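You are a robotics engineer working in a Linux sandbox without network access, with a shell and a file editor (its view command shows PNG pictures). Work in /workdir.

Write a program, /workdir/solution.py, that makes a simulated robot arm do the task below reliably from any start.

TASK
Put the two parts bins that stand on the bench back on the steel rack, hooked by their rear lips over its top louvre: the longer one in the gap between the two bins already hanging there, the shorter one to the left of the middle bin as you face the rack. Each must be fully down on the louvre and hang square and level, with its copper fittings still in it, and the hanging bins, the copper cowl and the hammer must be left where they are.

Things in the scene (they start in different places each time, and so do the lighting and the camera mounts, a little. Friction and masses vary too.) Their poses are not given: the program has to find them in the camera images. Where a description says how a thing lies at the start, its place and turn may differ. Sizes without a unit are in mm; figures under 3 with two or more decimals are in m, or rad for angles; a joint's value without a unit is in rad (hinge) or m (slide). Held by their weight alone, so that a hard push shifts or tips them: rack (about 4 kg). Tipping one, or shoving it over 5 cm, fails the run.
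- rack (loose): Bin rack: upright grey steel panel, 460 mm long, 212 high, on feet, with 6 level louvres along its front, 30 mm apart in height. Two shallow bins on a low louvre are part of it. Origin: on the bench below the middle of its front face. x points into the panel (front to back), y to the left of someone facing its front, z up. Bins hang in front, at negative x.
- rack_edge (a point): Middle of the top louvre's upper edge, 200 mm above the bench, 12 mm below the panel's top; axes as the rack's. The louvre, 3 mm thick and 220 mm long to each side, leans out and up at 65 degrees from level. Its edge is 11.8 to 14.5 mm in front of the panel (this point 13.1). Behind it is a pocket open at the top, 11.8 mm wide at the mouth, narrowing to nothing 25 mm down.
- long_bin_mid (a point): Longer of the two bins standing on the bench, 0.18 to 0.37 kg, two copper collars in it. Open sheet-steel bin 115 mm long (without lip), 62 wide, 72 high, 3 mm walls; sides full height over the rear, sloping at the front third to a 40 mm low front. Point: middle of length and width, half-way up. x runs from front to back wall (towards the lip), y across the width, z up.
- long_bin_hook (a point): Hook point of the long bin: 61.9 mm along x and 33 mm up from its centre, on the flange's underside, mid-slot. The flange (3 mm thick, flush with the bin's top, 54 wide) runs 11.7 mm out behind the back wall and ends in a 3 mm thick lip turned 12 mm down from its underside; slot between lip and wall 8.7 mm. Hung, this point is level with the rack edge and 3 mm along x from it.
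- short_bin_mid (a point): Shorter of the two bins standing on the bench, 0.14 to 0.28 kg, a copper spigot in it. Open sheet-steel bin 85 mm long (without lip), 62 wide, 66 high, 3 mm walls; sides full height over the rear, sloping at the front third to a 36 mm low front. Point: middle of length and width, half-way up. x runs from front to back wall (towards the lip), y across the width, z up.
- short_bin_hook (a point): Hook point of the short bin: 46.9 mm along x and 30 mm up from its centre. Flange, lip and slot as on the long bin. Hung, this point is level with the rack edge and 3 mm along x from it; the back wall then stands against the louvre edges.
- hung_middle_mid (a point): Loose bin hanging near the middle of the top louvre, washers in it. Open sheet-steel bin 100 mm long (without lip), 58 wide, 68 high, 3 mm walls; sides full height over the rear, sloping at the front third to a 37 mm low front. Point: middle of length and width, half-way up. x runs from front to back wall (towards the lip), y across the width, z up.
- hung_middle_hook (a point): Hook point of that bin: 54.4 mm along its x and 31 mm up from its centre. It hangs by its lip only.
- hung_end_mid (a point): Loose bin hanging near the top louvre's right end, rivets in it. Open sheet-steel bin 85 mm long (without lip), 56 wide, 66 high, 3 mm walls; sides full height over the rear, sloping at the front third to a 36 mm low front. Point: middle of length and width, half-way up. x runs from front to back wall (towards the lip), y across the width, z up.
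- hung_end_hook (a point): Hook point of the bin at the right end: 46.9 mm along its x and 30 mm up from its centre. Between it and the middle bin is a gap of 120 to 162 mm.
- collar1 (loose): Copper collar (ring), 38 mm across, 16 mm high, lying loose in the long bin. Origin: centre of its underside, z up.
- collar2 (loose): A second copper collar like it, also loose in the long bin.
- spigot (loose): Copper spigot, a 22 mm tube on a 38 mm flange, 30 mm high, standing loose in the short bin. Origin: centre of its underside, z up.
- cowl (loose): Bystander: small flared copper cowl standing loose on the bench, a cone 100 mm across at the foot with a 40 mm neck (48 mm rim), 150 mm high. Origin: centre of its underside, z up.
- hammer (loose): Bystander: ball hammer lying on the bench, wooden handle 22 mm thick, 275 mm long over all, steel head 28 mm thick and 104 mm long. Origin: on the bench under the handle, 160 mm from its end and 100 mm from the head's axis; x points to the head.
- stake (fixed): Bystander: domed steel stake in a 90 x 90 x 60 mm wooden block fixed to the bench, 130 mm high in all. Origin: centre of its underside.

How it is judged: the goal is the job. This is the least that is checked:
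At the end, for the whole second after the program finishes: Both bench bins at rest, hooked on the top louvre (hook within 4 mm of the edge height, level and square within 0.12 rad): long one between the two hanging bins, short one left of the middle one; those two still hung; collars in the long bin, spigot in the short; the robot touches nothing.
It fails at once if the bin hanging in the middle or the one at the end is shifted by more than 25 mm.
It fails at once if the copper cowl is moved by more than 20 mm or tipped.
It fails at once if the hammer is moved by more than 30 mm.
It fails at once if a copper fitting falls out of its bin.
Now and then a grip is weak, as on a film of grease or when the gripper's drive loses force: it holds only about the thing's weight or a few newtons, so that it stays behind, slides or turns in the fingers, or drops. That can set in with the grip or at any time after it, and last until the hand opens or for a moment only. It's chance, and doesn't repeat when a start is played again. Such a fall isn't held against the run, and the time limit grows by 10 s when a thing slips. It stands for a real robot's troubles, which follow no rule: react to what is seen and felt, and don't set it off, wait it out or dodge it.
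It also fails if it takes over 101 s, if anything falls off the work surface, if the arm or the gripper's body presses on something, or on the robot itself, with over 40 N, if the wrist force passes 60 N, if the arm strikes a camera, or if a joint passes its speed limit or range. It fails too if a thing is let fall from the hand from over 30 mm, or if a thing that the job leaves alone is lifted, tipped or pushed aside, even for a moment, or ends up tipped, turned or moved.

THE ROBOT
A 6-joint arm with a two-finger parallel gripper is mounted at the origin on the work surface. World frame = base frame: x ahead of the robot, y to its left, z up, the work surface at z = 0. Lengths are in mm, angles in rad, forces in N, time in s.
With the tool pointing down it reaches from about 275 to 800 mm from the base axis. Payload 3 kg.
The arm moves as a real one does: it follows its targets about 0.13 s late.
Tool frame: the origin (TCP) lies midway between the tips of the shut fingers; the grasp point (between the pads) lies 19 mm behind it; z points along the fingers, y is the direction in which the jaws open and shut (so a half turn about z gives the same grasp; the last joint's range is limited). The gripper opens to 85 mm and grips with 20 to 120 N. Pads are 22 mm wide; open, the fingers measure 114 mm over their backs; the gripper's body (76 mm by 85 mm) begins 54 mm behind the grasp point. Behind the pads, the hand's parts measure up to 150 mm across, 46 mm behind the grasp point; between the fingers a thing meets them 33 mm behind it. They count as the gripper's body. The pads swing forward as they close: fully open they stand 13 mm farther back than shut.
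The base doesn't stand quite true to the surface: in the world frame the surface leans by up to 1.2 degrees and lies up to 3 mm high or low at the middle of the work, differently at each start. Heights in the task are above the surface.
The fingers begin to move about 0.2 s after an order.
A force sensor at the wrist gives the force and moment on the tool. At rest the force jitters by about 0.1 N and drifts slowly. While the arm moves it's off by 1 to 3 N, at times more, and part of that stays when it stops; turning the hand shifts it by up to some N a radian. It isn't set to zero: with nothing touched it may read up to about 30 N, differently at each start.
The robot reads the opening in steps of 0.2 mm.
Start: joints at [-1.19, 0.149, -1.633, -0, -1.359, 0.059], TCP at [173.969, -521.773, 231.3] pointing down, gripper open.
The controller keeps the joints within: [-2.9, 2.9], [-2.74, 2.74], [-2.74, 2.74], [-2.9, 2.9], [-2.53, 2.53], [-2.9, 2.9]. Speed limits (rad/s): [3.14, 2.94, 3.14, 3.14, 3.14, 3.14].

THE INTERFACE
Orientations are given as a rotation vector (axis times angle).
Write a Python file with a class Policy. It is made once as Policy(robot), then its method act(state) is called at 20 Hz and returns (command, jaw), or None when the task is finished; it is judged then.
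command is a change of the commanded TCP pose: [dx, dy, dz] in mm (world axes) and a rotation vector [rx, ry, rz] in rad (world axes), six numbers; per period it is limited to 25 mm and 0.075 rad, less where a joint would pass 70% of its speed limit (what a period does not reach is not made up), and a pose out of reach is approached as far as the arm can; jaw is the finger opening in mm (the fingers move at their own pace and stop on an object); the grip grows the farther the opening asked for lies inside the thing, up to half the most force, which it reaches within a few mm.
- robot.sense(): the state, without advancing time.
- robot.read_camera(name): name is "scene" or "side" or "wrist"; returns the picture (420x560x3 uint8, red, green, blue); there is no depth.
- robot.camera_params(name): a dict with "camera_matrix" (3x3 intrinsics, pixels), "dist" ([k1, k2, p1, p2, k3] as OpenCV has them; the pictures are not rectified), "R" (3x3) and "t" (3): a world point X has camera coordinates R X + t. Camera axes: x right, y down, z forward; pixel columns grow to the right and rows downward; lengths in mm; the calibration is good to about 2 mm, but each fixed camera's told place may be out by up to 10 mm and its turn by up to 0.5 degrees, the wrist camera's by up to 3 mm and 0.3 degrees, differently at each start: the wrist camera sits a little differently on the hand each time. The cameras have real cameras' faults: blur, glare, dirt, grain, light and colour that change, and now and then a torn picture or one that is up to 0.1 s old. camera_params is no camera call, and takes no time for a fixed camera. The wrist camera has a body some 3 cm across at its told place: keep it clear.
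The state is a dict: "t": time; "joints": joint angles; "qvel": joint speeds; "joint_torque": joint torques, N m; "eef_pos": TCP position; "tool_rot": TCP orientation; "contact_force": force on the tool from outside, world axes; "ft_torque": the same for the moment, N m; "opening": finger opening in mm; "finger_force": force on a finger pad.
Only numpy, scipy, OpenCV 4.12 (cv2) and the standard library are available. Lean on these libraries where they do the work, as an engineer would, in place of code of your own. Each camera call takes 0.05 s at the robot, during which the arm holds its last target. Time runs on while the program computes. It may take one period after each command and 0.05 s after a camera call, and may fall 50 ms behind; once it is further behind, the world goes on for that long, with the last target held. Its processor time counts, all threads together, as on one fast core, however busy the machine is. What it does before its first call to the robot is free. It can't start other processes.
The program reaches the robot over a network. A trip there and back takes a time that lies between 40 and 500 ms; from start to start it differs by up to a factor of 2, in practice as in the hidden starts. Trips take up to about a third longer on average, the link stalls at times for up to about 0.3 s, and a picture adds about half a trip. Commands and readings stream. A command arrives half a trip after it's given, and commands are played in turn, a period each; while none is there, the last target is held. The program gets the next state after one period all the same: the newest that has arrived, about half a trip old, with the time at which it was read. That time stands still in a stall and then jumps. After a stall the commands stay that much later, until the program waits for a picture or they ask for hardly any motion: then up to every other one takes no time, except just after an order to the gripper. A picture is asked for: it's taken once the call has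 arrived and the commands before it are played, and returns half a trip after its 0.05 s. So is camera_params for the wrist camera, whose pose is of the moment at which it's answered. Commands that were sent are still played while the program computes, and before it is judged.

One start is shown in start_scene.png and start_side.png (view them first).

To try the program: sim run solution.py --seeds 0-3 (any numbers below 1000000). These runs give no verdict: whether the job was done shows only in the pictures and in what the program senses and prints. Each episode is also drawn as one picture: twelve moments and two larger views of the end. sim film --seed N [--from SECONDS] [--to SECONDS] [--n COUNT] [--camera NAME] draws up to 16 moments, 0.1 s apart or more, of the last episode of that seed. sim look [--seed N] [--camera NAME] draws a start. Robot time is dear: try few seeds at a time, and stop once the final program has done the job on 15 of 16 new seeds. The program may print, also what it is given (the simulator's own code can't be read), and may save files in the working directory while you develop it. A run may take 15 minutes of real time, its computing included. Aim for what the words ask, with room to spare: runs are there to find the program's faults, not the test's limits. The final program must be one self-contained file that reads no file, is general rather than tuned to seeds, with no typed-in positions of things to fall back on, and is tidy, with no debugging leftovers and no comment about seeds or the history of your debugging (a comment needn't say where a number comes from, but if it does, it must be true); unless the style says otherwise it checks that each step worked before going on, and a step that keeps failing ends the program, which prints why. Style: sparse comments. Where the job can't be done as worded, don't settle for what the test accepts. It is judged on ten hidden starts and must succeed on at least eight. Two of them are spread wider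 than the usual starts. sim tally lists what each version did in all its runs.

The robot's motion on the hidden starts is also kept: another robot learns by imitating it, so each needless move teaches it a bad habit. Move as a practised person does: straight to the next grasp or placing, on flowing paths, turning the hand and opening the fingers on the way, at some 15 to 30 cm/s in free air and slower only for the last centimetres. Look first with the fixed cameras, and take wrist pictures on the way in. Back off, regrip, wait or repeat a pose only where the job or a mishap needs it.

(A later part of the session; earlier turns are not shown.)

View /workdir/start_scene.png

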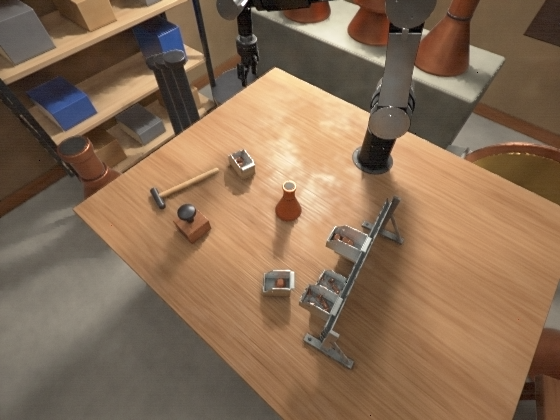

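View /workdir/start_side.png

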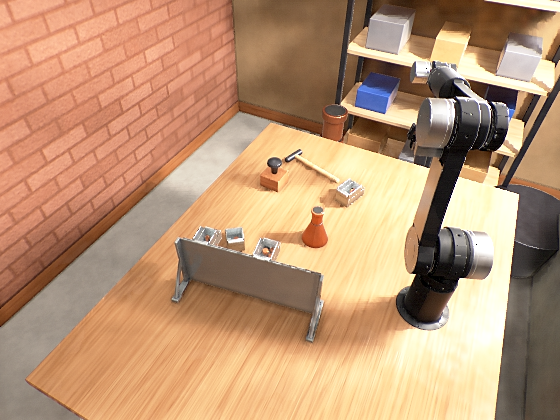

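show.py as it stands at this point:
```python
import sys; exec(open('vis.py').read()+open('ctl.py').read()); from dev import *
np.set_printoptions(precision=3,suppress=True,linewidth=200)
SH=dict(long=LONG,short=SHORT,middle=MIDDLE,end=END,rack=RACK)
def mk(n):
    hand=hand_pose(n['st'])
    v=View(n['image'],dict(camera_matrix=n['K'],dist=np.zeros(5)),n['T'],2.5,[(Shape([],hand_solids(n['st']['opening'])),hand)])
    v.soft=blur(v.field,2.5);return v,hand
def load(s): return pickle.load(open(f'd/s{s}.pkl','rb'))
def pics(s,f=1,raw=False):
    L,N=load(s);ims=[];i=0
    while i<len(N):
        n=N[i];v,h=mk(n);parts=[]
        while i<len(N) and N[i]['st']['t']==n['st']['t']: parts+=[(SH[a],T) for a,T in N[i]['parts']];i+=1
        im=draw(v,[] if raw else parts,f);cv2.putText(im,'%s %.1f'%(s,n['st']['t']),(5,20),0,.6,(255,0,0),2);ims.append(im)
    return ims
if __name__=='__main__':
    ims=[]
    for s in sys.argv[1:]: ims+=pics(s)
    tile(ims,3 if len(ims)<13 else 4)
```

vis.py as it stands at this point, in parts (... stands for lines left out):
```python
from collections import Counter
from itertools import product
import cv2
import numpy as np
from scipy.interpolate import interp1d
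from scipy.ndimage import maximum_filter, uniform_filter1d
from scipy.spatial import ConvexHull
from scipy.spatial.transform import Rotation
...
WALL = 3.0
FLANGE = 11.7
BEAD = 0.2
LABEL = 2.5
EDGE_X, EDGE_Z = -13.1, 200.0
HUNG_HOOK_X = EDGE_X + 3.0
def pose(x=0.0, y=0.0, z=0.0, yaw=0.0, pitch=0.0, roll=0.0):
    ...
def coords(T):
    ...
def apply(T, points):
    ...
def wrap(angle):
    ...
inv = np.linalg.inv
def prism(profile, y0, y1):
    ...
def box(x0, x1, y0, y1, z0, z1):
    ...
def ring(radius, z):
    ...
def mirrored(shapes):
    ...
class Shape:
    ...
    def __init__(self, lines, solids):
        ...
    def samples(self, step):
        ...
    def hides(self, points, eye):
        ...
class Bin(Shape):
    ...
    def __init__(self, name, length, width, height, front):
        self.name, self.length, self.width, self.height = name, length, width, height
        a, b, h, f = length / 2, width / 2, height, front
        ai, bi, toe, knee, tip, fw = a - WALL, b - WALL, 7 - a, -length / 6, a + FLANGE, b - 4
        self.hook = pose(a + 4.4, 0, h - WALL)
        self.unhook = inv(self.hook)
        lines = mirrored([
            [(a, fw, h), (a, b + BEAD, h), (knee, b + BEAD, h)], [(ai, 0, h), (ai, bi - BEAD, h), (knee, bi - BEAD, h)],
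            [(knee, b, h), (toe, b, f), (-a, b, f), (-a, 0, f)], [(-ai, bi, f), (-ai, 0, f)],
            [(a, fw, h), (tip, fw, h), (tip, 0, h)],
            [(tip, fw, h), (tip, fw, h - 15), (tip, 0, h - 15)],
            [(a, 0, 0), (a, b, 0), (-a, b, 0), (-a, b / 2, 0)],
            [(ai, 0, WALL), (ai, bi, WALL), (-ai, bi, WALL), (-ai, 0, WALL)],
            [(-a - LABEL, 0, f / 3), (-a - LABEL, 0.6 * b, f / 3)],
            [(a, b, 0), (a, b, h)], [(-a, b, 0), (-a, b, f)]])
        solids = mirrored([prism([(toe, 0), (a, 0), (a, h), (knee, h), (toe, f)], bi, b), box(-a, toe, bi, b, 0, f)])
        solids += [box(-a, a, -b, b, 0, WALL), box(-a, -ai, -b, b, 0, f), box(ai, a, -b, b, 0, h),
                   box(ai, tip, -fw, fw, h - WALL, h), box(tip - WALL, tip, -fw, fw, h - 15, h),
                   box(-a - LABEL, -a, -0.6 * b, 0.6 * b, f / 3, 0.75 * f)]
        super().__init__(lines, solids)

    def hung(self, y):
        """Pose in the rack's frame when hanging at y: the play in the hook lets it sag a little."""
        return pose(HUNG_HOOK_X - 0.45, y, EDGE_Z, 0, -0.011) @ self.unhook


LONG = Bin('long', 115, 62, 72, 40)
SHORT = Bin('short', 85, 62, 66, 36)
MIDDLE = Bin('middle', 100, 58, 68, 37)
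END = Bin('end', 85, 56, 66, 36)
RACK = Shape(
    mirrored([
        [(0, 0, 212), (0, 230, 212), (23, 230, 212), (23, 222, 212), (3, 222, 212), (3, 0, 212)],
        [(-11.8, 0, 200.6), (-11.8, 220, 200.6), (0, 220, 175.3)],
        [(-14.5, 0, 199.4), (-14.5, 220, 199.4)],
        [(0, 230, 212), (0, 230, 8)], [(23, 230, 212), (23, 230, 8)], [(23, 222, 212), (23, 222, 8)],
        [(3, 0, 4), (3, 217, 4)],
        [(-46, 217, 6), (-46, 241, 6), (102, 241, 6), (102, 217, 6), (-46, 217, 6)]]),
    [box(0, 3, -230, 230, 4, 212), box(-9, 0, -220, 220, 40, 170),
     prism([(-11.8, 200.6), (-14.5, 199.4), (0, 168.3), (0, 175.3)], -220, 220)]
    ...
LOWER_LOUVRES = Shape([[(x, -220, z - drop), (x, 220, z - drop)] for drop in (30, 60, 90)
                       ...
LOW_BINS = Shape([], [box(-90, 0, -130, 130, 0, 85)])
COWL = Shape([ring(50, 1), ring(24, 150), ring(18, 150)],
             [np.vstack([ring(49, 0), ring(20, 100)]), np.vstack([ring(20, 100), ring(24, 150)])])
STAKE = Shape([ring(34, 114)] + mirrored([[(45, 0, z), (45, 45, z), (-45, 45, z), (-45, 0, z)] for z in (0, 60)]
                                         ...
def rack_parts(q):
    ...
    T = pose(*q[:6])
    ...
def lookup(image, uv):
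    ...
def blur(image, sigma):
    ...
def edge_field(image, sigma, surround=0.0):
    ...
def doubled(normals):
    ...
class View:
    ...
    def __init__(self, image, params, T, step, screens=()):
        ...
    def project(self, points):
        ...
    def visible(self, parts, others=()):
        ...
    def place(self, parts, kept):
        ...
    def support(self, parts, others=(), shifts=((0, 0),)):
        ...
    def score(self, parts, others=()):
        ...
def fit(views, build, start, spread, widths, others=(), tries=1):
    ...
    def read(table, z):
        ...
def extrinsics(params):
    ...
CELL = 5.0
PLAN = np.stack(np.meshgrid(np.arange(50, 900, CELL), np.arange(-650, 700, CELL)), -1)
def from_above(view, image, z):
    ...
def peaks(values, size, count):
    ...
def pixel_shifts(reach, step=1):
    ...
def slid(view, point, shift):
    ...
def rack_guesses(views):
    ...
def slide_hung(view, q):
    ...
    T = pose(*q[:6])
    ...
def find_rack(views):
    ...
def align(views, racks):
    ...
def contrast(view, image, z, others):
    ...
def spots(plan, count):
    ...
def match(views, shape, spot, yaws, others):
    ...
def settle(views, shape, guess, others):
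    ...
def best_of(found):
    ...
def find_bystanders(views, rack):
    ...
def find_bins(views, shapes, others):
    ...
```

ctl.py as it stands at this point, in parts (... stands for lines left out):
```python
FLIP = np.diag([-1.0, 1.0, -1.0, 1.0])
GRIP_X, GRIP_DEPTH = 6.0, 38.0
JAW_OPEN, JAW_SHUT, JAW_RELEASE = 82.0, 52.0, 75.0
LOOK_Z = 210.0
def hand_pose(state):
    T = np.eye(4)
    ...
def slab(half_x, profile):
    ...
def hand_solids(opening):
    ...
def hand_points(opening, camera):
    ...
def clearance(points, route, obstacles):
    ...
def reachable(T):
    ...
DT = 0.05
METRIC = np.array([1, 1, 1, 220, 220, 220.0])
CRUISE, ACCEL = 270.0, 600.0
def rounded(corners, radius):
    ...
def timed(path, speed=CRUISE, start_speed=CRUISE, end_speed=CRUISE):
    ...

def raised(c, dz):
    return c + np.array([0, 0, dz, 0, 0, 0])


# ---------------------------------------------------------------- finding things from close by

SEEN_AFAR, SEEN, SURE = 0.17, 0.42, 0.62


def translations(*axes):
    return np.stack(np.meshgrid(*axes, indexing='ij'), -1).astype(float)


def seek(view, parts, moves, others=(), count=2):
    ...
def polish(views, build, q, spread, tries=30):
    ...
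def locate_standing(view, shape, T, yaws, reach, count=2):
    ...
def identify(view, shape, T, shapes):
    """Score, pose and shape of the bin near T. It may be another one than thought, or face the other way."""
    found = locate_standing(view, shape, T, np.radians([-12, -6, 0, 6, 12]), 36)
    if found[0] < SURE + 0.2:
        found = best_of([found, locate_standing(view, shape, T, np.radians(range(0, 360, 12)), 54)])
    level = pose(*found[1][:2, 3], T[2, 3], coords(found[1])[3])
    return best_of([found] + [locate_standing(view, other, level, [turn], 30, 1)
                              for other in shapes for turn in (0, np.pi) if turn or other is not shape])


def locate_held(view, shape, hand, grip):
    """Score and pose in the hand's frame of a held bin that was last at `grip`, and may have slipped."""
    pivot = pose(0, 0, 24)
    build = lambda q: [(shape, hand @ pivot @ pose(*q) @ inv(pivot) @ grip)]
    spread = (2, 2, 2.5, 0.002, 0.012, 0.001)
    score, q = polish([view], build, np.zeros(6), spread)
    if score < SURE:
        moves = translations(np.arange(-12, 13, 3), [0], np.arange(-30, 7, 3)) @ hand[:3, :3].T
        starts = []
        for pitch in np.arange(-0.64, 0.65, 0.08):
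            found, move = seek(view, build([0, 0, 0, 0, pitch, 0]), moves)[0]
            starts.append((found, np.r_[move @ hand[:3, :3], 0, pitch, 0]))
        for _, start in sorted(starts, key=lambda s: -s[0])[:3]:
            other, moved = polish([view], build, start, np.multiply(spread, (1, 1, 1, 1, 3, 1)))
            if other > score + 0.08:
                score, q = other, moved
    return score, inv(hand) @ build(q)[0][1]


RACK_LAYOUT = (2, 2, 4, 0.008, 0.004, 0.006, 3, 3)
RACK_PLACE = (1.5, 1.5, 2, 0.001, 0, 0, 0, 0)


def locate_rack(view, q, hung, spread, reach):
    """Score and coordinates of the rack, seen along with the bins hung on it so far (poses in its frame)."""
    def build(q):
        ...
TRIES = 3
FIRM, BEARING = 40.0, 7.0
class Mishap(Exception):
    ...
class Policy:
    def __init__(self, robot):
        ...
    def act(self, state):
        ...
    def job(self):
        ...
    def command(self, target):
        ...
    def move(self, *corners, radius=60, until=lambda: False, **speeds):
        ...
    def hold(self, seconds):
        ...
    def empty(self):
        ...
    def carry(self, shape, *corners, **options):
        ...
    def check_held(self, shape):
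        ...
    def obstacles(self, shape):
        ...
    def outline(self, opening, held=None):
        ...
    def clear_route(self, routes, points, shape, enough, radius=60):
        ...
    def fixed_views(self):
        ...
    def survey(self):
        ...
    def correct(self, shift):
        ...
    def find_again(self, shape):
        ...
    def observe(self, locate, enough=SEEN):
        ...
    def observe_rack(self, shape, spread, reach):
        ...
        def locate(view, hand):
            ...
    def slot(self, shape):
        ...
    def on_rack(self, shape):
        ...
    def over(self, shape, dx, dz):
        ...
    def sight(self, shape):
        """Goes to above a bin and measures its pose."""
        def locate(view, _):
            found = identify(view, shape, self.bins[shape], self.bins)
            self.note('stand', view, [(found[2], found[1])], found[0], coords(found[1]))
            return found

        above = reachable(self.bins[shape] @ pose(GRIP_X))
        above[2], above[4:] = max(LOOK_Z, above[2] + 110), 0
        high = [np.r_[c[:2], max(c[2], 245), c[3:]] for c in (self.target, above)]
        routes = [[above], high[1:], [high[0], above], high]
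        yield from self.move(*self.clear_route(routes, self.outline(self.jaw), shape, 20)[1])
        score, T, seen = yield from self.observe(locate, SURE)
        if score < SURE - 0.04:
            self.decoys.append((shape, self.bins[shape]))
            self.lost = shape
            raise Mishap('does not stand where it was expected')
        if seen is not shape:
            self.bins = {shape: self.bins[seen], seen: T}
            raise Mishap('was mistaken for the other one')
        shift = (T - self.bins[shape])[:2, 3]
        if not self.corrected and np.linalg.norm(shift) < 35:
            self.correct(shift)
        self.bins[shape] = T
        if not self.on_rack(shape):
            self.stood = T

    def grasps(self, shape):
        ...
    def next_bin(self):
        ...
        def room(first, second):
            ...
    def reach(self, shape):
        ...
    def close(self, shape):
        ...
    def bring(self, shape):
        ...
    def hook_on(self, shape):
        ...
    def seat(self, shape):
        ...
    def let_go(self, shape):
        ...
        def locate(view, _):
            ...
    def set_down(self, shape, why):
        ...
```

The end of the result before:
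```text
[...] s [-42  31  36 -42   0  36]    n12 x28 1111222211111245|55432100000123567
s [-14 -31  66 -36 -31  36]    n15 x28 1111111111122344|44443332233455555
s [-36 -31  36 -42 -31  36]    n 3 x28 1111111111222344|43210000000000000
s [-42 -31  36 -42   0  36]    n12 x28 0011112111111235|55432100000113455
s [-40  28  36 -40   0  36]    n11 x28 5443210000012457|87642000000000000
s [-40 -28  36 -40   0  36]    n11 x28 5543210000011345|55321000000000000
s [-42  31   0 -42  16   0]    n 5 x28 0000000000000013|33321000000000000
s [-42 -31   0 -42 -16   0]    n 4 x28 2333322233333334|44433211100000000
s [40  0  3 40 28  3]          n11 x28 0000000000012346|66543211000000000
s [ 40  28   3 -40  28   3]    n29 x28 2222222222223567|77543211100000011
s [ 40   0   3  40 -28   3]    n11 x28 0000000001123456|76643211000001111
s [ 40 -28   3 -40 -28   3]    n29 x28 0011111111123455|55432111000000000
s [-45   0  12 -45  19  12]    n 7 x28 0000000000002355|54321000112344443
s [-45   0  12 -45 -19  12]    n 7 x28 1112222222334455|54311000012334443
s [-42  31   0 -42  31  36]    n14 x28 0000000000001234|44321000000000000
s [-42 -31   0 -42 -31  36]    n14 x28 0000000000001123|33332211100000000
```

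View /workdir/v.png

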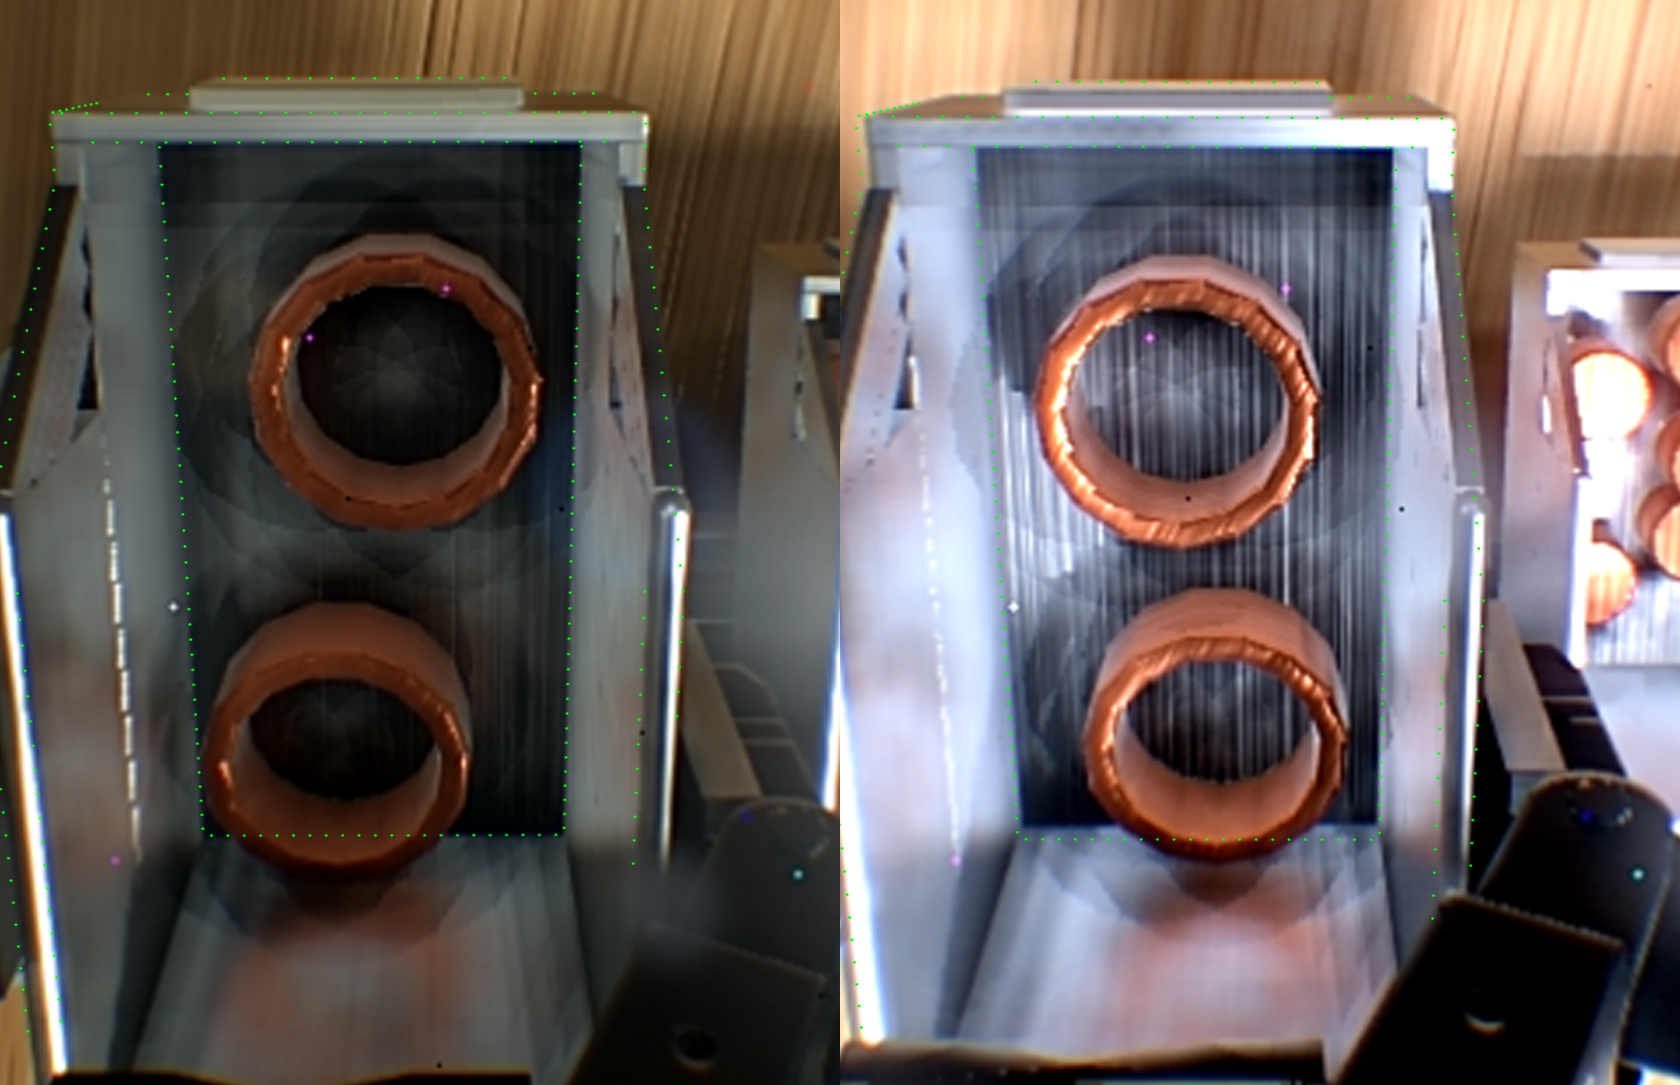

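```bash
cd /workdir; python3 - <<'E'
s=open('vis.py').read()
def rep(a,b):
    global s
    assert s.count(a)==1,(a,s.count(a)); s=s.replace(a,b)
rep("""        super().__init__(lines, solids)
""","""        super().__init__(lines, solids)

        # In the hand, the few crosswise edges tell height and pitch, so they are counted thrice.
        crosswise = mirrored([[(ai, 0, WALL), (ai, bi, WALL)], [(-ai, 0, f), (-ai, bi, f)], [(-a, 0, f), (-a, b, f)]])
        inner = mirrored([[(ai, bi, WALL), (ai, bi, h)], [(knee, bi, h), (toe, bi, f)], [(toe, bi, f), (toe, b, f)]])
        self.in_hand = Shape(lines + inner + 2 * crosswise, solids)
""")
open('vis.py','w').write(s)
s=open('ctl.py').read()
a=s.index("    pivot = pose(0, 0, 24)");b=s.index("RACK_LAYOUT =")
s=s[:a]+'''    pivot = pose(0, 0, 24)
    build = lambda q: [(shape.in_hand, hand @ pivot @ pose(*q) @ inv(pivot) @ grip)]
    score, q = polish([view], build, np.zeros(6), (2, 2, 2.5, 0.002, 0.012, 0.001))
    moves = translations(np.arange(-12, 13, 1.5), [q[1]], np.arange(-28, 7, 2))
    starts = []
    for pitch in np.arange(-0.6, 0.61, 0.05):
        found, move = seek(view, build([0, 0, 0, 0, pitch, 0]), moves @ hand[:3, :3].T)[0]
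        starts.append((found, np.r_[move @ hand[:3, :3], 0, pitch, 0]))
    slipped = best_of([polish([view], build, start, (2, 1, 2.5, 0.002, 0.025, 0.001), 20)
                       for _, start in sorted(starts, key=lambda s: -s[0])[:4]])
    if slipped[0] > score + 0.03:
        score, q = slipped
    return score, inv(hand) @ build(q)[0][1]


'''+s[b:]
open('ctl.py','w').write(s)
E
cat > t13.py <<'E'
from show import *
from multiprocessing import Pool
def one(s):
    rng=np.random.default_rng(s);L,N=load(s);out=[];E=[]
    for n in N:
        if n['tag']=='held':
            v,h=mk(n);sh=SH[n['parts'][0][0]];g0=inv(h)@n['parts'][0][1];bad=[];pv=pose(0,0,24)
            t=time.time();s0,g=locate_held(v,sh,h,g0);t=time.time()-t;e0=((g-g0)@sh.hook)[[0,2],3]
            for k in range(8):
                m=[.25,.25,.5,.5,1,1,1,1][k]
                d=np.array([rng.uniform(-8,8),0,rng.uniform(0,22),0,rng.uniform(-.45,.45),0])*m
                sc,g2=locate_held(v,sh,h,pv@pose(*d)@inv(pv)@g);e=((g2-g)@sh.hook)[:3,3];E.append(e[[0,2]])
                if abs(e[0])>1.5 or abs(e[2])>2.5: bad.append('%.2f e%s'%(sc,e[[0,2]].round(1)))
            if bad or abs(e0).max()>1 or s0<.6: out.append(f"{s} {sh.name} {s0:.2f} {t:.2f}s {e0.round(1)} {bad}")
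    return out,E
if __name__=='__main__':
    E=[]
    for o,e in Pool(4).map(one,range(10,25)):
        E+=e
        for l in o: print(l)
    E=np.abs(E);print(len(E),np.percentile(E,[50,90,97],axis=0))
E
OMP_NUM_THREADS=1 python3 t13.py
```

```text
15 long 0.75 0.18s [ 0.1 -0.4] ['0.78 e[ 0.4 -2.6]', '0.77 e[ 0.5 -2.5]', '0.78 e[ 0.5 -2.8]', '0.77 e[ 0.4 -2.6]']
15 long 0.77 0.17s [ 0.4 -2.7] []
17 long 0.74 0.18s [0.1 0. ] ['0.73 e[-2.   3.9]', '0.48 e[ -5.1 -10.5]']
23 long 0.62 0.19s [0.  0.1] ['0.60 e[-1.9  3.5]', '0.60 e[-1.9  3.6]', '0.60 e[-4.1 13.6]', '0.61 e[-3.2  6.2]']
480 [[0.056 0.094]
 [0.13  0.25 ]
 [0.203 0.571]]
```

```bash
cd /workdir; python3 - <<'E'
s=open('ctl.py').read()
def rep(a,b):
    global s
    assert s.count(a)==1,(a,s.count(a)); s=s.replace(a,b)
rep("""    moves = translations(np.arange(-12, 13, 1.5), [q[1]], np.arange(-28, 7, 2))
    starts = []
    for pitch in np.arange(-0.6, 0.61, 0.05):
        found, move = seek(view, build([0, 0, 0, 0, pitch, 0]), moves @ hand[:3, :3].T)[0]
        starts.append((found, np.r_[move @ hand[:3, :3], 0, pitch, 0]))
    slipped = best_of([polish([view], build, start, (2, 1, 2.5, 0.002, 0.025, 0.001), 20)
                       for _, start in sorted(starts, key=lambda s: -s[0])[:4]])
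    if slipped[0] > score + 0.03:
        score, q = slipped
""","""    if score < SURE:
        moves = translations(np.arange(-12, 13, 1.5), [q[1]], np.arange(-28, 7, 2)) @ hand[:3, :3].T
        starts = []
        for pitch in np.arange(-0.6, 0.61, 0.05):
            found, move = seek(view, build([0, 0, 0, 0, pitch, 0]), moves)[0]
            starts.append((found, np.r_[move @ hand[:3, :3], 0, pitch, 0]))
        slipped = best_of([polish([view], build, start, (2, 1, 2.5, 0.002, 0.025, 0.001), 20)
                           for _, start in sorted(starts, key=lambda s: -s[0])[:4]])
        if slipped[0] > score + 0.03:
            score, q = slipped
""")
rep("SEEN_AFAR, SEEN, SURE = 0.17, 0.42, 0.62","# Edge scores: enough in a fixed picture, in a wrist picture, for a bin standing free, and beyond doubt.\nSEEN_AFAR, SEEN, SEEN_WHOLE, SURE = 0.17, 0.38, 0.58, 0.82")
rep("found[0] < SURE + 0.2","found[0] < SURE")
rep("self.observe(locate, SURE)","self.observe(locate, SEEN_WHOLE)")
rep("score < SURE - 0.04","score < SEEN_WHOLE")
open('ctl.py','w').write(s)
E
OMP_NUM_THREADS=1 python3 t13.py | tail -8; python3 - <<'E'
import pickle
for s in range(10,25):
    L,N=pickle.load(open(f'/workdir/d/s{s}.pkl','rb'));print(s,[(n['tag'][0],round(float(n['a'][0]),2)) for n in N if n['tag'] in('rack','hung')])
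E
cat > build.sh <<'E'
( echo '"""Hangs the two bench bins on the top louvre of the rack.

Things are found by fitting their outlines to the edges in the pictures: roughly with the fixed
cameras, then closely with the wrist camera. The hook is seated by feel. Lengths are in mm.
"""'; cat vis.py ctl.py ) | grep -v "self.note(\|print('gap'\|print('seat" > solution.py
E
bash build.sh; cat solution.py; python3 -m pyflakes solution.py
```

```text
15 long 0.75 0.18s [ 0.1 -0.4] ['0.78 e[ 0.4 -2.6]', '0.77 e[ 0.5 -2.5]', '0.78 e[ 0.5 -2.8]', '0.77 e[ 0.4 -2.6]']
15 long 0.77 0.19s [ 0.4 -2.7] []
17 long 0.74 0.19s [0.1 0. ] ['0.73 e[-2.   3.9]', '0.48 e[ -5.1 -10.5]']
23 long 0.62 0.18s [0.  0.1] ['0.60 e[-1.9  3.5]', '0.60 e[-1.9  3.6]', '0.60 e[-4.1 13.6]', '0.61 e[-3.2  6.2]']
480 [[0.057 0.096]
 [0.133 0.255]
 [0.237 1.156]]
10 [('r', 0.85), ('r', 0.64), ('h', 0.83), ('r', 0.83), ('r', 0.85), ('h', 0.92)]
11 [('r', 0.72), ('r', 0.58), ('h', 0.82), ('r', 0.81), ('r', 0.73), ('h', 0.9)]
12 [('r', 0.92), ('r', 0.85), ('h', 1.08), ('r', 0.78), ('r', 0.74), ('h', 1.0)]
13 [('r', 0.87), ('r', 0.8), ('h', 0.96), ('r', 0.69), ('r', 0.63), ('h', 0.9)]
14 [('r', 0.68), ('r', 0.52), ('h', 0.93), ('r', 0.8), ('r', 0.71), ('h', 0.97)]
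15 [('r', 0.75), ('r', 0.66), ('h', 0.92), ('r', 0.79), ('r', 0.77), ('h', 0.93)]
16 [('r', 0.84), ('r', 0.76), ('h', 1.01), ('r', 0.67), ('r', 0.73), ('h', 1.0)]
17 [('r', 0.84), ('r', 0.72), ('h', 0.91), ('r', 0.79), ('r', 0.73), ('h', 0.89)]
18 [('r', 0.59), ('r', 0.66), ('h', 0.87), ('r', 0.73), ('r', 0.74), ('h', 0.98)]
19 [('r', 0.9), ('r', 0.73), ('h', 0.91), ('r', 0.79), ('r', 0.73), ('h', 1.0)]
20 [('r', 0.9), ('r', 0.75), ('h', 0.94), ('r', 0.72), ('r', 0.62), ('h', 0.9)]
21 [('r', 0.86), ('r', 0.75), ('h', 0.98), ('r', 0.72), ('r', 0.66), ('h', 0.91)]
22 [('r', 0.77), ('r', 0.69), ('h', 0.94), ('r', 0.8), ('r', 0.79), ('h', 0.93)]
23 [('r', 0.75), ('r', 0.65), ('h', 0.8), ('r', 0.64), ('r', 0.57), ('h', 0.77)]
24 [('r', 0.7), ('r', 0.62), ('h', 0.65), ('r', 0.53), ('r', 0.46), ('h', 0.68)]
"""Hangs the two bench bins on the top louvre of the rack.

Things are found by fitting their outlines to the edges in the pictures: roughly with the fixed
cameras, then closely with the wrist camera. The hook is seated by feel. Lengths are in mm.
"""
from collections import Counter
from itertools import product

import cv2
import numpy as np
from scipy.interpolate import interp1d
from scipy.ndimage import maximum_filter, uniform_filter1d
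from scipy.spatial import ConvexHull
from scipy.spatial.transform import Rotation

cv2.setNumThreads(1)

WALL = 3.0
FLANGE = 11.7
BEAD = 0.2
LABEL = 2.5
EDGE_X, EDGE_Z = -13.1, 200.0
HUNG_HOOK_X = EDGE_X + 3.0


def pose(x=0.0, y=0.0, z=0.0, yaw=0.0, pitch=0.0, roll=0.0):
    ca, sa, cb, sb, cc, sc = (f(a) for a in (yaw, pitch, roll) for f in (np.cos, np.sin))
    return np.array([[ca * cb, ca * sb * sc - sa * cc, ca * sb * cc + sa * sc, x],
                     [sa * cb, sa * sb * sc + ca * cc, sa * sb * cc - ca * sc, y],
                     [-sb, cb * sc, cb * cc, z],
                     [0.0, 0.0, 0.0, 1.0]])


def coords(T):
    return np.r_[T[:3, 3], Rotation.from_matrix(T[:3, :3]).as_euler('ZYX')]


def apply(T, points):
    return points @ T[:3, :3].T + T[:3, 3]


def wrap(angle):
    return (angle + np.pi) % (2 * np.pi) - np.pi


inv = np.linalg.inv


# ---------------------------------------------------------------- shapes

def prism(profile, y0, y1):
    return np.array([(x, y, z) for x, z in profile for y in (y0, y1)], float)


def box(x0, x1, y0, y1, z0, z1):
    return prism([(x0, z0), (x1, z0), (x1, z1), (x0, z1)], y0, y1)


def ring(radius, z):
    a = np.linspace(0, 2 * np.pi, 13)
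    return np.c_[radius * np.cos(a), radius * np.sin(a), np.full(len(a), z)]


def mirrored(shapes):
    return [np.array(s, float) * (1, sign, 1) for s in shapes for sign in (1, -1)]


class Shape:
    """Polylines that show as edges in a picture, and convex solids that hide them."""

    def __init__(self, lines, solids):
        self.segments = [np.array(l[i:i + 2], float) for l in lines for i in range(len(l) - 1)]
        hulls = [np.unique(ConvexHull(s).equations.round(4), axis=0) for s in solids]
        self.planes = np.array([np.resize(h, (max(map(len, hulls)), 4)) for h in hulls])
        self.corners = np.vstack(solids)
        self.hull = ConvexHull(self.corners).equations
        self.cache = {}

    def samples(self, step):
        if step not in self.cache:
            points, tangents = [], []
            for a, b in self.segments:
                length = np.linalg.norm(b - a)
                n = int(round(length / step))
                points += [a + (b - a) * (i + 0.5) / n for i in range(n)]
                tangents += [(b - a) / length] * n
            self.cache[step] = np.array(points), np.array(tangents)
        return self.cache[step]

    def hides(self, points, eye):
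        depth = points @ self.planes[..., :3].reshape(-1, 3).T + self.planes[..., 3].ravel() + 0.3
        rate = (eye - points) @ self.planes[..., :3].reshape(-1, 3).T + 1e-9
        cross = -depth / rate
        shape = (len(points), *self.planes.shape[:2])
        enter = np.where(rate < 0, cross, 0.0).reshape(shape).max(2)
        leave = np.where(rate > 0, cross, 1.0).reshape(shape).min(2)
        return (enter < leave).any(1)


class Bin(Shape):
    """Origin in the middle of the underside, x towards the lip."""

    def __init__(self, name, length, width, height, front):
        self.name, self.length, self.width, self.height = name, length, width, height
        a, b, h, f = length / 2, width / 2, height, front
        ai, bi, toe, knee, tip, fw = a - WALL, b - WALL, 7 - a, -length / 6, a + FLANGE, b - 4
        self.hook = pose(a + 4.4, 0, h - WALL)
        self.unhook = inv(self.hook)
        lines = mirrored([
            [(a, fw, h), (a, b + BEAD, h), (knee, b + BEAD, h)], [(ai, 0, h), (ai, bi - BEAD, h), (knee, bi - BEAD, h)],
            [(knee, b, h), (toe, b, f), (-a, b, f), (-a, 0, f)], [(-ai, bi, f), (-ai, 0, f)],
            [(a, fw, h), (tip, fw, h), (tip, 0, h)],
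            [(tip, fw, h), (tip, fw, h - 15), (tip, 0, h - 15)],
            [(a, 0, 0), (a, b, 0), (-a, b, 0), (-a, b / 2, 0)],
            [(ai, 0, WALL), (ai, bi, WALL), (-ai, bi, WALL), (-ai, 0, WALL)],
            [(-a - LABEL, 0, f / 3), (-a - LABEL, 0.6 * b, f / 3)],
            [(a, b, 0), (a, b, h)], [(-a, b, 0), (-a, b, f)]])
        solids = mirrored([prism([(toe, 0), (a, 0), (a, h), (knee, h), (toe, f)], bi, b), box(-a, toe, bi, b, 0, f)])
        solids += [box(-a, a, -b, b, 0, WALL), box(-a, -ai, -b, b, 0, f), box(ai, a, -b, b, 0, h),
                   box(ai, tip, -fw, fw, h - WALL, h), box(tip - WALL, tip, -fw, fw, h - 15, h),
                   box(-a - LABEL, -a, -0.6 * b, 0.6 * b, f / 3, 0.75 * f)]
        super().__init__(lines, solids)

        # In the hand, the few crosswise edges tell height and pitch, so they are counted thrice.
        crosswise = mirrored([[(ai, 0, WALL), (ai, bi, WALL)], [(-ai, 0, f), (-ai, bi, f)], [(-a, 0, f), (-a, b, f)]])
        inner = mirrored([[(ai, bi, WALL), (ai, bi, h)], [(knee, bi, h), (toe, bi, f)], [(toe, bi, f), (toe, b, f)]])
        self.in_hand = Shape(lines + inner + 2 * crosswise, solids)

    def hung(self, y):
        """Pose in the rack's frame when hanging at y: the play in the hook lets it sag a little."""
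        return pose(HUNG_HOOK_X - 0.45, y, EDGE_Z, 0, -0.011) @ self.unhook


LONG = Bin('long', 115, 62, 72, 40)
SHORT = Bin('short', 85, 62, 66, 36)
MIDDLE = Bin('middle', 100, 58, 68, 37)
END = Bin('end', 85, 56, 66, 36)

RACK = Shape(
    mirrored([
        [(0, 0, 212), (0, 230, 212), (23, 230, 212), (23, 222, 212), (3, 222, 212), (3, 0, 212)],
        [(-11.8, 0, 200.6), (-11.8, 220, 200.6), (0, 220, 175.3)],
        [(-14.5, 0, 199.4), (-14.5, 220, 199.4)],
        [(0, 230, 212), (0, 230, 8)], [(23, 230, 212), (23, 230, 8)], [(23, 222, 212), (23, 222, 8)],
        [(3, 0, 4), (3, 217, 4)],
        [(-46, 217, 6), (-46, 241, 6), (102, 241, 6), (102, 217, 6), (-46, 217, 6)]]),
    [box(0, 3, -230, 230, 4, 212), box(-9, 0, -220, 220, 40, 170),
     prism([(-11.8, 200.6), (-14.5, 199.4), (0, 168.3), (0, 175.3)], -220, 220)]
    + mirrored([box(0, 23, 222, 230, 6, 212)]))

LOWER_LOUVRES = Shape([[(x, -220, z - drop), (x, 220, z - drop)] for drop in (30, 60, 90)
                       for x, z in ((-11.8, 200.6), (-14.5, 199.4))], [box(-1, 0, -220, 220, 40, 170)])
LOW_BINS = Shape([], [box(-90, 0, -130, 130, 0, 85)])
COWL = Shape([ring(50, 1), ring(24, 150), ring(18, 150)],
             [np.vstack([ring(49, 0), ring(20, 100)]), np.vstack([ring(20, 100), ring(24, 150)])])
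STAKE = Shape([ring(34, 114)] + mirrored([[(45, 0, z), (45, 45, z), (-45, 45, z), (-45, 0, z)] for z in (0, 60)]
                                         + [[(x, 45, 0), (x, 45, 60)] for x in (45, -45)]),
              [box(-45, 45, -45, 45, 0, 60), np.vstack([ring(12, 60), ring(31, 114), ring(15, 130)])])


def rack_parts(q):
    """q: the rack's six pose coordinates, then the y of the middle and of the end bin."""
    T = pose(*q[:6])
    return [(RACK, T), (MIDDLE, T @ MIDDLE.hung(q[6])), (END, T @ END.hung(q[7]))]


# ---------------------------------------------------------------- pictures

def lookup(image, uv):
    uv = np.asarray(uv, np.float32)
    flat = uv.reshape(len(uv), -1, 2)
    return cv2.remap(image, flat, None, cv2.INTER_LINEAR).reshape(uv.shape[:-1] + image.shape[2:])


def blur(image, sigma):
    return cv2.GaussianBlur(image, (0, 0), sigma)


def edge_field(image, sigma, surround=0.0):
    """Per pixel, edge strength (0 to 1) times (cos, sin) of twice the angle of the edge's normal."""
    gx, gy = cv2.Sobel(image, -1, 1, 0, scale=1 / 8), cv2.Sobel(image, -1, 0, 1, scale=1 / 8)
    xx, yy, xy = (blur(cv2.transform(g, np.ones((1, image.shape[2]))), sigma) for g in (gx * gx, gy * gy, gx * gy))
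    floor = 0.03 ** 2 + 3 * np.median((xx + yy)[::4, ::4])
    energy = (xx + yy + 2 * blur(xx + yy, surround)) / 3 if surround else xx + yy
    return np.dstack([xx - yy, 2 * xy]) / (energy + floor)[..., None].astype(np.float32)


def doubled(normals):
    nx, ny = normals[..., 0], normals[..., 1]
    return np.stack([nx * nx - ny * ny, 2 * nx * ny], -1)


class View:
    """One picture with its calibration. `screens` are posed shapes that only block the sight."""

    def __init__(self, image, params, T, step, screens=()):
        self.K, self.dist, self.T = params['camera_matrix'], params['dist'], T
        self.eye, self.step, self.screens = inv(T)[:3, 3], step, list(screens)
        self.size = np.array(image.shape[1::-1])
        if np.any(self.dist):
            image = cv2.undistort(image, self.K, self.dist)
        self.image = image
        log = np.log(blur(image.astype(np.float32), 0.7) + 12)
        self.warmth = log[..., 0] - log[..., 2]
        self.features = np.dstack([log.mean(2), 1.2 * blur(self.warmth, 0.6)])
        self.field = edge_field(self.features, 0.6, 2.0 if screens else 0)
        self.soft = blur(self.field, 2.5 if screens else 1.0)

    def project(self, points):
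        p = apply(self.T, points) @ self.K.T
        return p[..., :2] / np.maximum(p[..., 2:], 1.0)

    def visible(self, parts, others=()):
        """For each part, the edge points (in its own frame) in sight; then all their normals in the picture."""
        kept, normals = [], []
        for shape, T in parts:
            local, tangents = shape.samples(self.step)
            points = apply(T, local)
            uv = self.project(points)
            along = self.project(points + tangents @ T[:3, :3].T) - uv
            span = np.linalg.norm(along, axis=1)
            keep = np.flatnonzero(((uv > 4) & (uv < self.size - 5)).all(1) & (span > 0.3 * np.median(span)))
            for other, To in [*parts, *others, *self.screens]:
                back = inv(To)
                keep = keep[~other.hides(apply(back, points[keep]), apply(back, self.eye))]
            kept.append(local[keep])
            normals.append(along[keep, ::-1] * (1, -1) / span[keep, None])
        return kept, np.vstack(normals)

    def place(self, parts, kept):
        return self.project(np.vstack([apply(T, p) for (_, T), p in zip(parts, kept)]))

    def support(self, parts, others=(), shifts=((0, 0),)):
        """Summed edge response under the parts' outline for each shift in pixels, and the point count."""
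        kept, normals = self.visible(parts, others)
        if not len(normals):
            return np.zeros(len(shifts)), 1
        uv = self.place(parts, kept)[:, None] + np.asarray(shifts)
        found = lookup(self.field, uv)
        return np.einsum('psc,pc->s', found, doubled(normals)), len(normals)

    def score(self, parts, others=()):
        total, count = self.support(parts, others)
        return total[0] / max(count, 30)


def fit(views, build, start, spread, widths, others=(), tries=1):
    """Coordinates q that draw the outline of build(q) onto the pictures' edges.

    Edges are sought across the outline, within ever smaller widths (pixels). Further tries start
    at random within the spread, and the one with the most support wins.
    """
    start, spread = np.array(start, float), np.asarray(spread, float)
    free = np.flatnonzero(spread)
    half = int(8 * widths[0]) + (40 if tries > 1 else 0)
    offsets = np.arange(-half, half + 1) / 2
    parts = build(start)
    nudged = [build(start + 0.01 * spread * (np.arange(len(start)) == i)) for i in free]
    slopes, responses = [], []
    for view in views:
        kept, normals = view.visible(parts, others)
        if len(normals):
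            uv = view.place(parts, kept)
            slopes.append(100 * np.einsum('ipc,pc->pi', [view.place(n, kept) for n in nudged] - uv, normals))
            line = uv[:, None] + offsets[:, None] * normals[:, None]
            responses.append(np.einsum('psc,pc->ps', lookup(view.field, line), doubled(normals)))
    if not slopes:
        return start
    slope, response = np.vstack(slopes), np.float32(np.vstack(responses))
    outer = (slope[:, :, None] * slope[:, None]).reshape(len(slope), -1)
    rows = np.arange(len(slope)) * len(offsets) + half

    def read(table, z):
        return table.take(rows + np.clip(np.rint(2 * z @ slope.T), -half, half).astype(int), 0)

    z = np.random.default_rng(0).normal(size=(tries, len(free)))
    z[0] = 0
    for width in widths:
        reach = np.arange(-int(5 * width), int(5 * width) + 1)[None] / 2
        bell = np.exp(-0.5 * (reach / width) ** 2)
        votes = np.maximum(response, 0) ** 2 / np.float32(bell.sum() * (1 + width))
        table = np.dstack([cv2.filter2D(votes, -1, k) for k in (bell, bell * reach)]).reshape(-1, 2)
        for _ in range(5):
            weight, pull = np.moveaxis(read(table, z), 2, 0)
            lhs = (weight @ outer).reshape(len(z), len(free), -1) + np.eye(len(free))
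            z = z + np.linalg.solve(lhs, (1.6 * pull @ slope - z)[..., None])[..., 0]
    best = np.argmax(read(response.ravel(), z).sum(1) - 2 * (z ** 2).sum(1))
    start[free] += z[best] * spread[free]
    return start


def extrinsics(params):
    return np.r_[np.c_[params['R'], params['t']], [[0, 0, 0, 1]]]


# ---------------------------------------------------------------- finding things from afar

CELL = 5.0
PLAN = np.stack(np.meshgrid(np.arange(50, 900, CELL), np.arange(-650, 700, CELL)), -1)
< truncated lines 322-728 >
....25]), len(poses) - 1)
                for target in interp1d(range(len(poses)), poses, axis=0)(ahead):
                    yield self.command(target)
                return False
        return True

    def hold(self, seconds):
        for _ in range(round(seconds / DT)):
            yield self.command(self.target)

    def empty(self):
        return self.state['opening'] < JAW_SHUT + 5

    def carry(self, shape, *corners, **options):
        yield from self.move(*corners, until=self.empty, **options)
        self.check_held(shape)

    def check_held(self, shape):
        if self.empty():
            if np.linalg.norm((hand_pose(self.state) @ self.grip - self.bins[shape])[:2, 3]) > 30:
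                self.lost = shape
            raise Mishap('slipped out of the fingers')

    def obstacles(self, shape):
        T = pose(*self.rack[:6])
        return (rack_parts(self.rack) + self.bystanders + [(LOW_BINS, T)]
                + [(other, T @ P) for other, P in self.hung.items()]
                + [part for part in self.bins.items() if part[0] is not shape])

    def outline(self, opening, held=None):
        points = hand_points(opening, self.mount[:3, 3])
        return np.vstack([points, apply(self.grip, held.samples(15)[0])]) if held else points

    def clear_route(self, routes, points, shape, enough, radius=60):
        """Clearance of, and the first of the routes that keeps enough of it; failing that, the clearest."""
        obstacles, found = self.obstacles(shape), []
        ends = max(clearance(points, [self.target, route[-1]], obstacles) for route in (routes[0], routes[-1]))
        for route in routes:
            gap = clearance(points, [self.target, *rounded([self.target, *route], radius)[::-12]], obstacles)
            if gap >= min(enough, max(ends - 2, 4)):
                return gap, route
            found.append((gap, route))
        return next(f for f in found if f[0] >= best_of(found)[0] - 1.5)

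    # Looking

    def fixed_views(self):
        return [View(self.robot.read_camera(name), self.robot.camera_params(name), T, 7.0)
                for name, T in self.cameras.items()]

    def survey(self):
        self.cameras = {name: extrinsics(self.robot.camera_params(name)) for name in ('scene', 'side')}
        views = self.fixed_views()
        self.lens = self.robot.camera_params('wrist')
        self.mount = inv(extrinsics(self.lens) @ hand_pose(self.robot.sense()))
        self.rack = align(views, find_rack(views))
        self.cameras = {name: view.T for name, view in zip(self.cameras, views)}
        parts, low = rack_parts(self.rack), [(LOW_BINS, pose(*self.rack[:6]))]
        self.bystanders = find_bystanders(views, parts + low)
        score, self.bins = find_bins(views, (LONG, SHORT), parts + low + self.bystanders)
        return min(score, *(view.score(parts) for view in views)) > SEEN_AFAR

    def correct(self, shift):
        """Takes the fixed cameras' error, as the wrist camera has shown it, out of all that they saw."""
        move = pose(*shift)
        self.cameras = {name: T @ inv(move) for name, T in self.cameras.items()}
        self.bystanders = [(shape, move @ T) for shape, T in self.bystanders]
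        self.bins = {shape: move @ T for shape, T in self.bins.items()}
        self.rack[:2] += shift
        self.corrected = True

    def find_again(self, shape):
        """Looks for a dropped bin with the fixed cameras, and takes the arm out of their way if need be."""
        self.jaw = JAW_RELEASE
        yield from self.hold(0.3)
        for hidden in (False, True):
            if hidden:
                yield from self.move(*[np.r_[c[:2], 300, c[3:]] for c in (self.target, self.home)])
            score, found = find_bins(self.fixed_views(), (shape,), self.obstacles(shape) + self.decoys)
            if score > SEEN_AFAR + (0.08 if hidden else 0.15):
                self.bins.update(found)
                self.lost = None
                return
        raise Mishap('is not to be seen standing on the bench')

    def observe(self, locate, enough=SEEN):
        """Score and result of locate(view, hand) on a wrist picture; a poor picture is taken again."""
        yield from self.hold(0.15)
        found = []
        while len(found) < 3 and not any(f[0] > enough for f in found):
            image = self.robot.read_camera('wrist')
            self.state = self.robot.sense()
            hand = hand_pose(self.state)
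            fingers = Shape([], hand_solids(self.state['opening']))
            found.append(locate(View(image, self.lens, inv(hand @ self.mount), 2.5, [(fingers, hand)]), hand))
        return best_of(found)

    def observe_rack(self, shape, spread, reach):
        """Updates the bin's pose in the hand and the rack's coordinates."""
        def locate(view, hand):
            if self.empty():
                return 1.0, self.grip, self.rack
            held, grip = locate_held(view, shape, hand, self.grip)
            view.screens.append((shape, hand @ grip))
            seen, rack = locate_rack(view, self.rack, self.hung, spread, reach)
            return min(held, seen), grip, rack

        score, self.grip, rack = yield from self.observe(locate)
        self.check_held(shape)
        if score < SEEN:
            yield from self.set_down(shape, 'could not be made out together with the rack')
        self.rack = rack
        gap = clearance(self.outline(JAW_RELEASE), [self.over(shape, 0, 0)], self.obstacles(shape))
        if gap < 0 or abs(coords(self.grip)[4]) > 0.5:
            yield from self.set_down(shape, 'has shifted too far in the fingers')

    def slot(self, shape):
        """Where the bin is to hang."""
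        middle, end = self.rack[6:]
        if shape is LONG:
            y = (middle - MIDDLE.width / 2 + end + END.width / 2) / 2
        else:
            y = min(middle + MIDDLE.width / 2 + 36, 158) + shape.width / 2
        return pose(*self.rack[:6]) @ shape.hung(y)

    def on_rack(self, shape):
        return self.bins[shape][2, 3] > EDGE_Z / 2

    def over(self, shape, dx, dz):
        """Hand coordinates that put the hook dx towards the panel from its seat, and dz above it."""
        return reachable(self.slot(shape) @ shape.hook @ pose(dx, 0, dz) @ shape.unhook @ inv(self.grip))

    # The steps

    def sight(self, shape):
        """Goes to above a bin and measures its pose."""
        def locate(view, _):
            found = identify(view, shape, self.bins[shape], self.bins)
            return found

        above = reachable(self.bins[shape] @ pose(GRIP_X))
        above[2], above[4:] = max(LOOK_Z, above[2] + 110), 0
        high = [np.r_[c[:2], max(c[2], 245), c[3:]] for c in (self.target, above)]
        routes = [[above], high[1:], [high[0], above], high]
        yield from self.move(*self.clear_route(routes, self.outline(self.jaw), shape, 20)[1])
        score, T, seen = yield from self.observe(locate, SEEN_WHOLE)
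        if score < SEEN_WHOLE:
            self.decoys.append((shape, self.bins[shape]))
            self.lost = shape
            raise Mishap('does not stand where it was expected')
        if seen is not shape:
            self.bins = {shape: self.bins[seen], seen: T}
            raise Mishap('was mistaken for the other one')
        shift = (T - self.bins[shape])[:2, 3]
        if not self.corrected and np.linalg.norm(shift) < 35:
            self.correct(shift)
        self.bins[shape] = T
        if not self.on_rack(shape):
            self.stood = T

    def grasps(self, shape):
        """Hand coordinates for gripping a bin by its sides; the first is upright, above the centre of mass."""
        T = pose(*coords(self.bins[shape])[:4])
        return [reachable(T @ pose(x, 0, shape.height - 14, 0, lean) @ pose(0, 0, 14 - GRIP_DEPTH))
                for x, lean in ((GRIP_X, 0), (GRIP_X, -0.2), (GRIP_X, -0.4), (GRIP_X - 8, -0.4))]

    def next_bin(self):
        """The nearer bin, unless it would hang in the way of picking the other one up."""
        def room(first, second):
            hanging = [(first, self.slot(first))]
            return max(clearance(self.outline(JAW_OPEN), [c, raised(c, 60)], hanging) for c in self.grasps(second))

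        order = sorted(self.bins, key=lambda shape: np.linalg.norm(self.bins[shape][:3, 3] - self.target[:3]))
        return order[1] if len(order) == 2 and room(*order) < min(12, room(*order[::-1])) else order[0]

    def reach(self, shape):
        """Brings the open fingers down around a bin."""
        self.jaw = JAW_RELEASE if self.target[2] < LOOK_Z else JAW_OPEN
        yield from self.sight(shape)
        if abs(reachable(self.bins[shape])[3] - self.target[3]) > 0.4:
            yield from self.sight(shape)
        routes = []
        for down in self.grasps(shape):
            along, depth = np.r_[np.cos(down[3]), np.sin(down[3]), np.zeros(4)], self.target[2] - down[2]
            routes.append([raised(down, depth / 2), down])
            routes += [[raised(down + dx * along, depth - 30), raised(down + dx * along, 8), down]
                       for dx in (-25, 25, -50)]
        if self.on_rack(shape):
            routes = routes[:1]
        for jaw in (JAW_OPEN, JAW_RELEASE):
            gap, route = self.clear_route(routes, self.outline(jaw), shape, 10, 30)
            if gap > 8:
                break
        self.jaw = jaw
        if gap < -10:
            raise Mishap('stands where the hand has no room')
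        yield from self.move(*route, radius=30, speed=CRUISE if route is routes[0] and gap > 10 else 130, end_speed=80)

    def close(self, shape):
        """Shuts the fingers gently. The hand rises as the pads swing forward, so as not to press the bin down."""
        x, _, z, _, pitch, _ = coords(inv(pose(*raised(self.target, 1))) @ self.bins[shape])
        self.grip = pose(x, 0, z, 0, pitch)
        for i in range(35):
            self.jaw = max(JAW_SHUT, 70 - 2.5 * i)
            yield self.command(raised(self.target, 0.6 if i < 8 else 0))
            if i >= 8 and not self.empty() and self.state['finger_force'] > FIRM:
                return
        self.jaw = JAW_RELEASE
        yield from self.hold(0.4)
        raise Mishap('was not gripped firmly')

    def bring(self, shape):
        """Carries the bin to above its place, and measures the rack's layout from there."""
        goal = self.over(shape, -10, 98)
        away = -pose(*self.rack[:6])[:3, 0]
        heights = sorted({max(z, self.target[2] + 80) for z in (120, 170, 220, 270)})
        routes = [[self.target + np.r_[away * back + (0, 0, z - self.target[2]), 0, 0, 0], goal]
                  for back in ((0,) if self.on_rack(shape) else (0, 40, 80)) for z in heights]
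        gap, route = self.clear_route(routes, self.outline(shape.width, shape), shape, 25)
        yield from self.carry(shape, *route, start_speed=100, end_speed=120)
        yield from self.observe_rack(shape, RACK_LAYOUT, 18)

    def hook_on(self, shape):
        """Lowers the bin to just above the louvre, measures once more, and seats it."""
        route = [self.over(shape, -14, 82), self.over(shape, -8, 26)]
        for _ in range(TRIES):
            yield from self.carry(shape, *route, radius=20, end_speed=100)
            yield from self.observe_rack(shape, RACK_PLACE, 6)
            if (yield from self.seat(shape)):
                return
            clear = self.over(shape, -8, 26)
            route = [raised(self.target, max(5, clear[2] - 4 - self.target[2])), clear]
        yield from self.set_down(shape, 'does not go down on the louvre')

    def seat(self, shape):
        """Takes the lip down the middle of the pocket, then along its slope until the flange bears."""
        axes, unloaded = pose(*self.rack[:6])[:3, :3], self.state['contact_force']
        force = lambda: (self.state['contact_force'] - unloaded) @ axes
        level = self.over(shape, 0, 0)[2]
        route = [self.over(shape, dx, dz) for dx, dz in ((-2.6, 22), (-2.4, 8), (-0.3, 0.7))]
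        yield from self.move(*route, radius=4, speed=30, until=lambda: self.empty() or force()[2] > BEARING)
        stamp = None
        for _ in range(70):
            self.check_held(shape)
            fresh, stamp = self.state['t'] != stamp, self.state['t']
            push, _, lift = force()
            if lift > BEARING and abs(self.state['eef_pos'][2] - level) < 4.5:
                return True
            if self.target[2] < level - 9:
                break
            give = 0.01 * push, 0, min(0.016 * lift - 0.22, 0.8)
            yield self.command(self.target + np.r_[fresh * (axes @ give), 0, 0, 0])

        # A weak grip slides instead of passing the force on, so the seat is judged by sight.
        score, grip = yield from self.observe(lambda view, hand: locate_held(view, shape, hand, self.grip))
        if score > SEEN:
            self.grip = grip
        miss = (inv(self.slot(shape) @ shape.hook) @ hand_pose(self.state) @ self.grip @ shape.hook)[:3, 3]
        return score > SEEN and abs(miss[0]) < 3 and abs(miss[2]) < 4

    def let_go(self, shape):
        """Opens the hand, rises, and checks that the bin hangs fully down, square and level."""
        def locate(view, _):
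            T = self.slot(shape)
            view.screens.append((shape, T))
            _, rack = locate_rack(view, self.rack, self.hung, RACK_LAYOUT, 4)
            view.screens.pop()
            seat = pose(*rack[:6]) @ shape.hung((inv(pose(*rack[:6])) @ T)[1, 3]) @ shape.hook
            build = lambda q: [(shape, seat @ pose(*q) @ shape.unhook)]
            score, miss = polish([view], build, np.zeros(6), (2, 2, 3, 0.02, 0.03, 0.02), 60)
            return score, miss, rack, build(miss)[0][1]

        self.jaw = JAW_RELEASE
        yield from self.hold(0.25)
        yield from self.move(raised(self.target, 80), start_speed=70, end_speed=120)
        score, miss, self.rack, self.bins[shape] = yield from self.observe(locate)
        if score < SEEN:
            self.lost = shape
            raise Mishap('did not stay on the rack')
        if abs(miss[2]) > 3 or np.abs(miss[3:]).max() > 0.08:
            raise Mishap('is not fully down on the louvre')
        self.hung[shape] = inv(pose(*self.rack[:6])) @ self.bins.pop(shape)
        print(f'The {shape.name} bin hangs: hook {miss[2]:+.1f} mm from the edge height, '
              f'square and level within {np.abs(miss[3:]).max():.3f} rad.')

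    def set_down(self, shape, why):
        """Takes the bin back to where it was picked up, to be gripped afresh."""
        self.bins[shape] = self.stood
        down = raised(reachable(self.bins[shape] @ inv(self.grip)), 5)
        high = [np.r_[c[:2], 280, c[3:]] for c in (self.target, down)]
        yield from self.carry(shape, *high, raised(down, 50))
        yield from self.hold(0.5)
        self.check_held(shape)
        yield from self.carry(shape, down, end_speed=50)
        self.jaw = JAW_RELEASE
        yield from self.hold(0.5)
        raise Mishap(why)
```

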